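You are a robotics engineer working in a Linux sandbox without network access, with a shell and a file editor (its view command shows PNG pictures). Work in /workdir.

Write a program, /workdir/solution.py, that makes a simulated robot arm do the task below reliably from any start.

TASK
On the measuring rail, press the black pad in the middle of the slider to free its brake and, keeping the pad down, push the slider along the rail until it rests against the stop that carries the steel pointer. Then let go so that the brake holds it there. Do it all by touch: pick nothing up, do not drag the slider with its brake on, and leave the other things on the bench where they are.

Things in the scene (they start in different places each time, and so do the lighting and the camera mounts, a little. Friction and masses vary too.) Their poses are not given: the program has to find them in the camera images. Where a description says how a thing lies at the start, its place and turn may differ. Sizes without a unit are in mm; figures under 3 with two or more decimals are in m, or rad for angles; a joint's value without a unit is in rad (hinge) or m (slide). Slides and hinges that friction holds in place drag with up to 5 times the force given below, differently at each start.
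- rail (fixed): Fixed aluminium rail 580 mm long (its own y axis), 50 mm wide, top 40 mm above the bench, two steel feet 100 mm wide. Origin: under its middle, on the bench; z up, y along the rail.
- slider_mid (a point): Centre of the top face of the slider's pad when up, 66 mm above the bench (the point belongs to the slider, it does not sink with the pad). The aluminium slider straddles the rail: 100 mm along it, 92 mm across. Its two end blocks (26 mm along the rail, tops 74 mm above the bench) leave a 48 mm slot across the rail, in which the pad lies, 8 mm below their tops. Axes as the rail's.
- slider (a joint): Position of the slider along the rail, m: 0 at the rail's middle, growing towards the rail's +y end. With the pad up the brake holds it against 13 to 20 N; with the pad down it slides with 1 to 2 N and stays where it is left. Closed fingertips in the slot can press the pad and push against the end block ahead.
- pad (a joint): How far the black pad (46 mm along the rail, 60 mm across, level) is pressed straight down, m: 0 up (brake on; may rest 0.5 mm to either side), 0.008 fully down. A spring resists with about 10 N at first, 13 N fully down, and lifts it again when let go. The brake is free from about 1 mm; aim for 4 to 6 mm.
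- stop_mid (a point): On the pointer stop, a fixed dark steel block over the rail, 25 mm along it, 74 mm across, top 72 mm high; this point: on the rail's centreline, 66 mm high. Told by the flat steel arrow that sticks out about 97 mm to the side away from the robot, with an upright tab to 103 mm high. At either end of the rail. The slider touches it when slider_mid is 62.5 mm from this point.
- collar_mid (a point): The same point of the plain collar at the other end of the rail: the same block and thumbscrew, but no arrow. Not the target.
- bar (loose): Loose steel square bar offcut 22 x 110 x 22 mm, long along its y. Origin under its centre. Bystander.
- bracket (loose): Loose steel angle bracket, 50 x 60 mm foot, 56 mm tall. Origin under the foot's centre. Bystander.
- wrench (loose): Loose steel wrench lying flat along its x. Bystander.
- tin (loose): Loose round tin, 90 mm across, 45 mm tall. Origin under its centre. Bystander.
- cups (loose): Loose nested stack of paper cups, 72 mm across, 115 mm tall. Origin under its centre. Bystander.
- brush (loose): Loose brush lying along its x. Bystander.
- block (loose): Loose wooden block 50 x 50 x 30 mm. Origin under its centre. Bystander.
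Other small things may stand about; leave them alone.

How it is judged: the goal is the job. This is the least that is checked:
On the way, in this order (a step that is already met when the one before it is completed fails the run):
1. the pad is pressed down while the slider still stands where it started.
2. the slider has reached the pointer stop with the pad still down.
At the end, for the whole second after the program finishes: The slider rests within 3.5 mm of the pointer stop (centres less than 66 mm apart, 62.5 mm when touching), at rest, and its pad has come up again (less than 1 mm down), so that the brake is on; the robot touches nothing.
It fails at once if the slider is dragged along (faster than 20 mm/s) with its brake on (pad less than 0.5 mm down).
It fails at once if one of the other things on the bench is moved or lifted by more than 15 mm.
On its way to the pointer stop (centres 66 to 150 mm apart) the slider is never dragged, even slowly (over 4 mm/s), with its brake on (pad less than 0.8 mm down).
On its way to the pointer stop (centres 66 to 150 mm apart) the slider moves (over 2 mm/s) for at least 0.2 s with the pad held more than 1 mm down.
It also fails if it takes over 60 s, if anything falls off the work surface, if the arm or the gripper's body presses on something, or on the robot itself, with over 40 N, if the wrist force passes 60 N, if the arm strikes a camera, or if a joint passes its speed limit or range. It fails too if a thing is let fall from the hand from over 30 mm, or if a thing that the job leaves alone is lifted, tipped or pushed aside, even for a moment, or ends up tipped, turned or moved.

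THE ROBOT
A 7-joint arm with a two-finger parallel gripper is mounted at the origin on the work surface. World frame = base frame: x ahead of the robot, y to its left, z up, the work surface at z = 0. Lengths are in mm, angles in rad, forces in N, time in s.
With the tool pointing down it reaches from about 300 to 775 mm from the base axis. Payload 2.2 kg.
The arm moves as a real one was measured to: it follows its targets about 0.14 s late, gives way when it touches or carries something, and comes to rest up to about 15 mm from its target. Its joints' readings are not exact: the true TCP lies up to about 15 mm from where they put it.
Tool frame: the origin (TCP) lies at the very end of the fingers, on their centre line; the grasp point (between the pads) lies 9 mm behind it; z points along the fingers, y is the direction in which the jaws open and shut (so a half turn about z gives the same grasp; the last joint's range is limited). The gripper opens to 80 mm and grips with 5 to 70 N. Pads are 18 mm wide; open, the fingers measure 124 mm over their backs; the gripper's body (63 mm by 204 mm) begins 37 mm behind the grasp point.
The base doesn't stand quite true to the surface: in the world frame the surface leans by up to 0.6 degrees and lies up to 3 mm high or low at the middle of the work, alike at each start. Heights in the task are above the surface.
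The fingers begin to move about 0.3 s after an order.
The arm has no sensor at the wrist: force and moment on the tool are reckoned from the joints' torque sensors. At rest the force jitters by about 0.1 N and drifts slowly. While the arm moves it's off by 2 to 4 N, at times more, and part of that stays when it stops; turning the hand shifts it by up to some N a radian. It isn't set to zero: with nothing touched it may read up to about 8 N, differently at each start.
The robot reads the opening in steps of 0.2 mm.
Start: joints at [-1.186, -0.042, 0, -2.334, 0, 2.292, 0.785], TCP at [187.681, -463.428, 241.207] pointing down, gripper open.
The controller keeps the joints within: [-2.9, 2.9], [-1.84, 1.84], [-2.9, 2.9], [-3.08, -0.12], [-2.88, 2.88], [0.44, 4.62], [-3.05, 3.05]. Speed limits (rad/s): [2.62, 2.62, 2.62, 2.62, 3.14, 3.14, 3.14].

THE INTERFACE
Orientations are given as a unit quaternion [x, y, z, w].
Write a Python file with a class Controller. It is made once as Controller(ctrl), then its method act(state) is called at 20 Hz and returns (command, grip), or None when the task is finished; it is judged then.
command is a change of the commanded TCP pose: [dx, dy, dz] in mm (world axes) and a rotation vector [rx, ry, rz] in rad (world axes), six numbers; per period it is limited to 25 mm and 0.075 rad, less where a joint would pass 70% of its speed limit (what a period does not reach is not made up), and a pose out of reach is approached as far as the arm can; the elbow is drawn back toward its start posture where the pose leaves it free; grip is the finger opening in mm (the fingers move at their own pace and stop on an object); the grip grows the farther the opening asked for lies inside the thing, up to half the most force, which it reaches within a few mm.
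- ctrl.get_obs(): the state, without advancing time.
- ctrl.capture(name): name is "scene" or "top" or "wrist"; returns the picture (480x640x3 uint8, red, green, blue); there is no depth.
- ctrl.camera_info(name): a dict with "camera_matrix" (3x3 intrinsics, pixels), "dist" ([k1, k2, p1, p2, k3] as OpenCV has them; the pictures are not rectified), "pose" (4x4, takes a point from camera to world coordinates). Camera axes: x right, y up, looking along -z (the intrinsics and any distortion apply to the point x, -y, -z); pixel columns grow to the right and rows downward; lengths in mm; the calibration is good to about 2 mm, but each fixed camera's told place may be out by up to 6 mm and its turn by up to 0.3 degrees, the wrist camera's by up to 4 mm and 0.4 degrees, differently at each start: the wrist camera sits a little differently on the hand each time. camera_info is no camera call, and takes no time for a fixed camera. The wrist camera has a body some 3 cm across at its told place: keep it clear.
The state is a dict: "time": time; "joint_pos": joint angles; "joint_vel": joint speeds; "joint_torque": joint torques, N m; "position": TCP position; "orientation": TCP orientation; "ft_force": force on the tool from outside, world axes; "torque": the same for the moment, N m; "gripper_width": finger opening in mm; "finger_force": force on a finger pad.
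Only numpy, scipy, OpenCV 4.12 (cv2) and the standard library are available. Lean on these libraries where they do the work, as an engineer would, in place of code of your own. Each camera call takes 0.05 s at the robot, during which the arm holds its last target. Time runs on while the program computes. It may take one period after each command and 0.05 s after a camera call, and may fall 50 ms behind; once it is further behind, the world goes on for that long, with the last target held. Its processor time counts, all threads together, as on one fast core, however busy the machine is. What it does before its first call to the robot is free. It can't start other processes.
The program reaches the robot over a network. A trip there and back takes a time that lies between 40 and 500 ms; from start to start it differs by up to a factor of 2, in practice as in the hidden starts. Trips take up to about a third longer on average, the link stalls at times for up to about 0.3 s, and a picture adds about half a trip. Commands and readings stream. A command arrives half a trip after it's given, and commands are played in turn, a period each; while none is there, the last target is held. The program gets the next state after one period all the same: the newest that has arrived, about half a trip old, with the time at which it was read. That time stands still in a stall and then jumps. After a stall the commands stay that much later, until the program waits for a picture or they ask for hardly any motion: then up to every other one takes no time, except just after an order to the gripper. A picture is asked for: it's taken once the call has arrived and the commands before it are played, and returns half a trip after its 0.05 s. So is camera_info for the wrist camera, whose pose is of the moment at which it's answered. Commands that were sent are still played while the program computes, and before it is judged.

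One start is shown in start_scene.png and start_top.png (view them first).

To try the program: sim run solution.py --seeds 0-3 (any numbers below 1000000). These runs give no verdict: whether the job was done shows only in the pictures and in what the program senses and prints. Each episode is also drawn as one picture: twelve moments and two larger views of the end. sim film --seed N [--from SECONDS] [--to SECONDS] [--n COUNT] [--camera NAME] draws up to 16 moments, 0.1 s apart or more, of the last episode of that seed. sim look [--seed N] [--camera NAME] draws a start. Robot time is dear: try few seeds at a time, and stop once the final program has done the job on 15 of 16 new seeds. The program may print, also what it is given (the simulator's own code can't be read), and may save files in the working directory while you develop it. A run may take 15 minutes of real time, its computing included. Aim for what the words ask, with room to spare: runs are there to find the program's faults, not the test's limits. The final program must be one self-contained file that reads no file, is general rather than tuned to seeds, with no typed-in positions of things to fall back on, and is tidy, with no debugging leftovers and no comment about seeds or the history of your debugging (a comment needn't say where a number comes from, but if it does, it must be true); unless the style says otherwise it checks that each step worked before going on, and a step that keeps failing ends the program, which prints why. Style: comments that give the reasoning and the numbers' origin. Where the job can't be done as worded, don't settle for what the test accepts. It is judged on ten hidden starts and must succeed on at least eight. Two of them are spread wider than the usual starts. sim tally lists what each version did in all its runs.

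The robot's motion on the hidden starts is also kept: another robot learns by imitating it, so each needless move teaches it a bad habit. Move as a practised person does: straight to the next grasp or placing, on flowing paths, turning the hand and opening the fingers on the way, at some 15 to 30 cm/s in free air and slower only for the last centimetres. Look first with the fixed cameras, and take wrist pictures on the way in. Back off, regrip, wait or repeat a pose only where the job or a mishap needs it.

View /workdir/start_scene.png

View /workdir/start_top.png

```bash
cd /workdir; ls -la; sim --help; sim run --help; sim look --help; sim film --help; nproc; python3 -V
```

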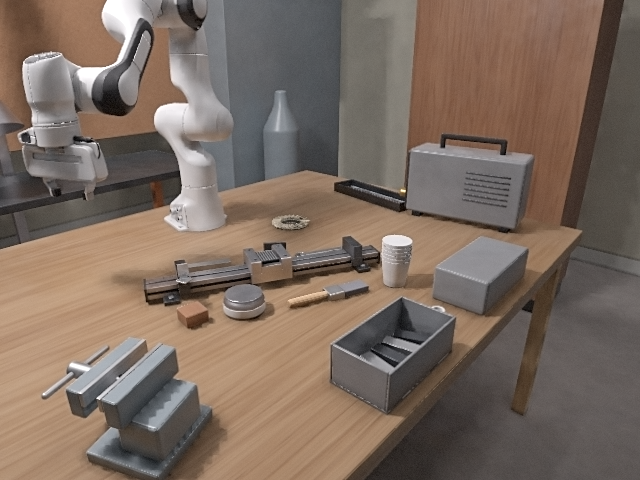

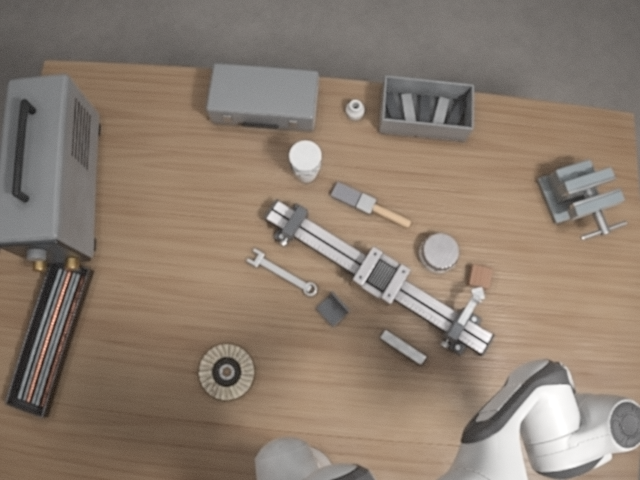

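```text
total 816
drwxr-xr-x  3 agent agent   4096 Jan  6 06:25 .
drwxr-xr-x 23 root  root    4096 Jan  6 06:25 ..
drwxr-xr-x  2 agent agent   4096 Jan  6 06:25 pics
-rw-r--r--  1 agent agent 422461 Jan  1  1970 start_scene.png
-rw-r--r--  1 agent agent 397086 Jan  1  1970 start_top.png
usage: sim [-h] {run,look,film,tally} ...

positional arguments:
  {run,look,film,tally}

options:
  -h, --help            show this help message and exit
usage: sim run [-h] [--seeds SEEDS] [--film] program

positional arguments:
  program

options:
  -h, --help     show this help message and exit
  --seeds SEEDS
  --film
usage: sim look [-h] [--seed SEED] [--camera CAMERA]

options:
  -h, --help       show this help message and exit
  --seed SEED
  --camera CAMERA
usage: sim film [-h] [--seed SEED] [--from START] [--to STOP] [--n N]
                [--camera CAMERA]

options:
  -h, --help       show this help message and exit
  --seed SEED
  --from START
  --to STOP
  --n N
  --camera CAMERA
4
Python 3.13.15
```

```bash
cd /workdir; mkdir -p data; cat > probe.py <<'E'
import numpy as np, cv2, pickle, time, os
class Controller:
    def __init__(s, ctrl):
        s.c=ctrl
    def act(s, st):
        c=s.c; d={'st':st}
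        print(st)
        for n in ('top','scene','wrist'):
            d[n]=c.capture(n); d[n+'_info']=c.camera_info(n); print(n,d[n+'_info'], c.get_obs()['time'])
        k=len([f for f in os.listdir('/workdir/data') if f.startswith('p')])
        pickle.dump(d,open('/workdir/data/p%d_%d.pkl'%(k,os.getpid()),'wb'))
        return None
E
time sim run probe.py --seeds 0-1; ls data pics; for s in 2 3 4 5 6 7; do sim look --seed $s --camera top; done; ls pics
```

```text
seed 0: ran (2.49 s)
  peaks (forces smoothed over 0.04 s; joint_speed as a share of its limit): {'wrist_N': 0.07, 'joint_speed': 0.0}
  printed:
    {'time': 0.0, 'joint_pos': array([-1.18610855e+00, -4.07877806e-02,  1.26715192e-04, -2.33394471e+00,
           -8.17784982e-08,  2.29223921e+00,  7.85416335e-01]), 'joint_vel': array([-0.00174313, -0.00052715, -0.0013911 ,  0.00012202,  0.00091124,
            0.00271912,  0.00030005]), 'joint_torque': array([-1.19944224e+00, -2.79471215e+01, -1.21295483e+00,  2.21597708e+01,
            2.40450674e-01,  2.72058986e+00, -8.09182675e-03]), 'position': array([ 187.68754455, -463.42052598,  240.83145896]), 'orientation': array([ 8.29267431e-01, -5.58851785e-01, -3.81983766e-04, -2.54259671e-04]), 'ft_force': array([ 1.91199965,  1.48465952, -2.34708982]), 'torque': array([ 0.23158462, -0.21931905,  0.04880372]), 'finger_force': 0.0, 'gripper_width': 80.456}
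    top {'camera_matrix': array([[580.59002183,   0.        , 315.57405776],
           [  0.        , 580.59002183, 242.03086646],
           [  0.        ,   0.        ,   1.        ]]), 'dist': array([-0.16468343,  0.        ,  0.        ,  0.        ,  0.        ]), 'pose': array([[-2.30452987e-02,  9.77360411e-01, -2.10322469e-01,
             2.58396596e+02],
           [-9.99693934e-01, -2.44219754e-02, -3.95025129e-03,
            -1.72171316e+01],
           [-8.99730939e-03,  2.10167062e-01,  9.77624086e-01,
             1.32460869e+03],
           [ 0.00000000e+00,  0.00000000e+00,  0.00000000e+00,
             1.00000000e+00]])} 0.2583
    scene {'camera_matrix': array([[456.67843804,   0.        , 321.65660824],
           [  0.        , 456.67843804, 245.59080725],
           [  0.        ,   0.        ,   1.        ]]), 'dist': array([-0.05620436,  0.        ,  0.        ,  0.        ,  0.        ]), 'pose': array([[ 7.59765275e-01, -2.60758835e-01,  5.95618633e-01,
             1.22335548e+03],
           [ 6.50188871e-01,  2.99990154e-01, -6.98040357e-01,
            -8.24015531e+02],
           [ 3.34046493e-03,  9.17611430e-01,  3.97464595e-01,
             5.36037312e+02],
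           [ 0.00000000e+00,  0.00000000e+00,  0.00000000e+00,
             1.00000000e+00]])} 0.575
    wrist {'camera_matrix': array([[399.34118506,   0.        , 314.81587163],
           [  0.        , 399.34118506, 242.75194921],
           [  0.        ,   0.        ,   1.        ]]), 'dist': array([-0.06708085,  0.        ,  0.        ,  0.        ,  0.        ]), 'pose': array([[-9.26507261e-01,  3.51383118e-01,  1.34589001e-01,
             2.26323281e+02],
           [-3.76276862e-01, -8.65081900e-01, -3.31736387e-01,
            -5.32951669e+02],
           [-1.36057751e-04, -3.57998898e-01,  9.33721998e-01,
             3.32938552e+02],
           [ 0.00000000e+00,  0.00000000e+00,  0.00000000e+00,
             1.00000000e+00]])} 1.1
seed 1: ran (2.78 s)
  peaks (forces smoothed over 0.04 s; joint_speed as a share of its limit): {'wrist_N': 0.07, 'joint_speed': 0.0}
  printed:
    {'time': 0.0, 'joint_pos': array([-1.18609811e+00, -4.07782074e-02,  1.12147353e-04, -2.33395511e+00,
            2.86908061e-06,  2.29226684e+00,  7.85395688e-01]), 'joint_vel': array([-0.00149537,  0.00010209,  0.00184151,  0.0015878 ,  0.00112393,
            0.00143302,  0.00078547]), 'joint_torque': array([  0.81411693, -26.99695501,   0.79273376,  20.30529301,
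             0.49615678,   2.0688873 ,  -0.11895189]), 'position': array([ 187.68631987, -463.42199303,  240.82462281]), 'orientation': array([ 8.29271509e-01, -5.58845737e-01, -3.78019718e-04, -2.53289298e-04]), 'ft_force': array([-0.38400812, -2.97695461, -0.64736198]), 'torque': array([-0.02045731,  0.00192807, -0.05158801]), 'finger_force': 0.0, 'gripper_width': 80.456}
    top {'camera_matrix': array([[580.59002183,   0.        , 315.57405776],
           [  0.        , 580.59002183, 242.03086646],
           [  0.        ,   0.        ,   1.        ]]), 'dist': array([-0.16468343,  0.        ,  0.        ,  0.        ,  0.        ]), 'pose': array([[-3.77754950e-02,  9.75639196e-01, -2.16104538e-01,
             2.40098013e+02],
           [-9.99170578e-01, -4.01677059e-02, -6.68669500e-03,
            -7.11196781e+00],
           [-1.52042252e-02,  2.15672703e-01,  9.76347334e-01,
             1.34647101e+03],
           [ 0.00000000e+00,  0.00000000e+00,  0.00000000e+00,
             1.00000000e+00]])} 0.2833
    scene {'camera_matrix': array([[456.67843804,   0.        , 321.65660824],
           [  0.        , 456.67843804, 245.59080725],
           [  0.        ,   0.        ,   1.        ]]), 'dist': array([-0.05620436,  0.        ,  0.        ,  0.        ,  0.        ]), 'pose': array([[ 7.67096011e-01, -2.41767610e-01,  5.94232389e-01,
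             1.22639424e+03],
           [ 6.41480980e-01,  2.77346784e-01, -7.15248848e-01,
            -8.47433884e+02],
           [ 8.11556239e-03,  9.29853313e-01,  3.67840935e-01,
             4.99046806e+02],
           [ 0.00000000e+00,  0.00000000e+00,  0.00000000e+00,
             1.00000000e+00]])} 0.6917
    wrist {'camera_matrix': array([[399.34118506,   0.        , 314.81587163],
           [  0.        , 399.34118506, 242.75194921],
           [  0.        ,   0.        ,   1.        ]]), 'dist': array([-0.06708085,  0.        ,  0.        ,  0.        ,  0.        ]), 'pose': array([[-9.26507243e-01,  3.51383200e-01,  1.34588916e-01,
             2.26323107e+02],
           [-3.76276907e-01, -8.65081904e-01, -3.31736324e-01,
            -5.32952238e+02],
           [-1.36135021e-04, -3.57998808e-01,  9.33722033e-01,
             3.32942671e+02],
           [ 0.00000000e+00,  0.00000000e+00,  0.00000000e+00,
             1.00000000e+00]])} 1.3417
2 run
data:
p0_887.pkl
p1_888.pkl

pics:
picture: /workdir/pics/look_1.png
picture: /workdir/pics/look_2.png
picture: /workdir/pics/look_3.png
picture: /workdir/pics/look_4.png
picture: /workdir/pics/look_5.png
picture: /workdir/pics/look_6.png
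look_1.png
look_2.png
look_3.png
look_4.png
look_5.png
look_6.png

real	0m12.470s
user	0m0.083s
sys	0m0.016s
```

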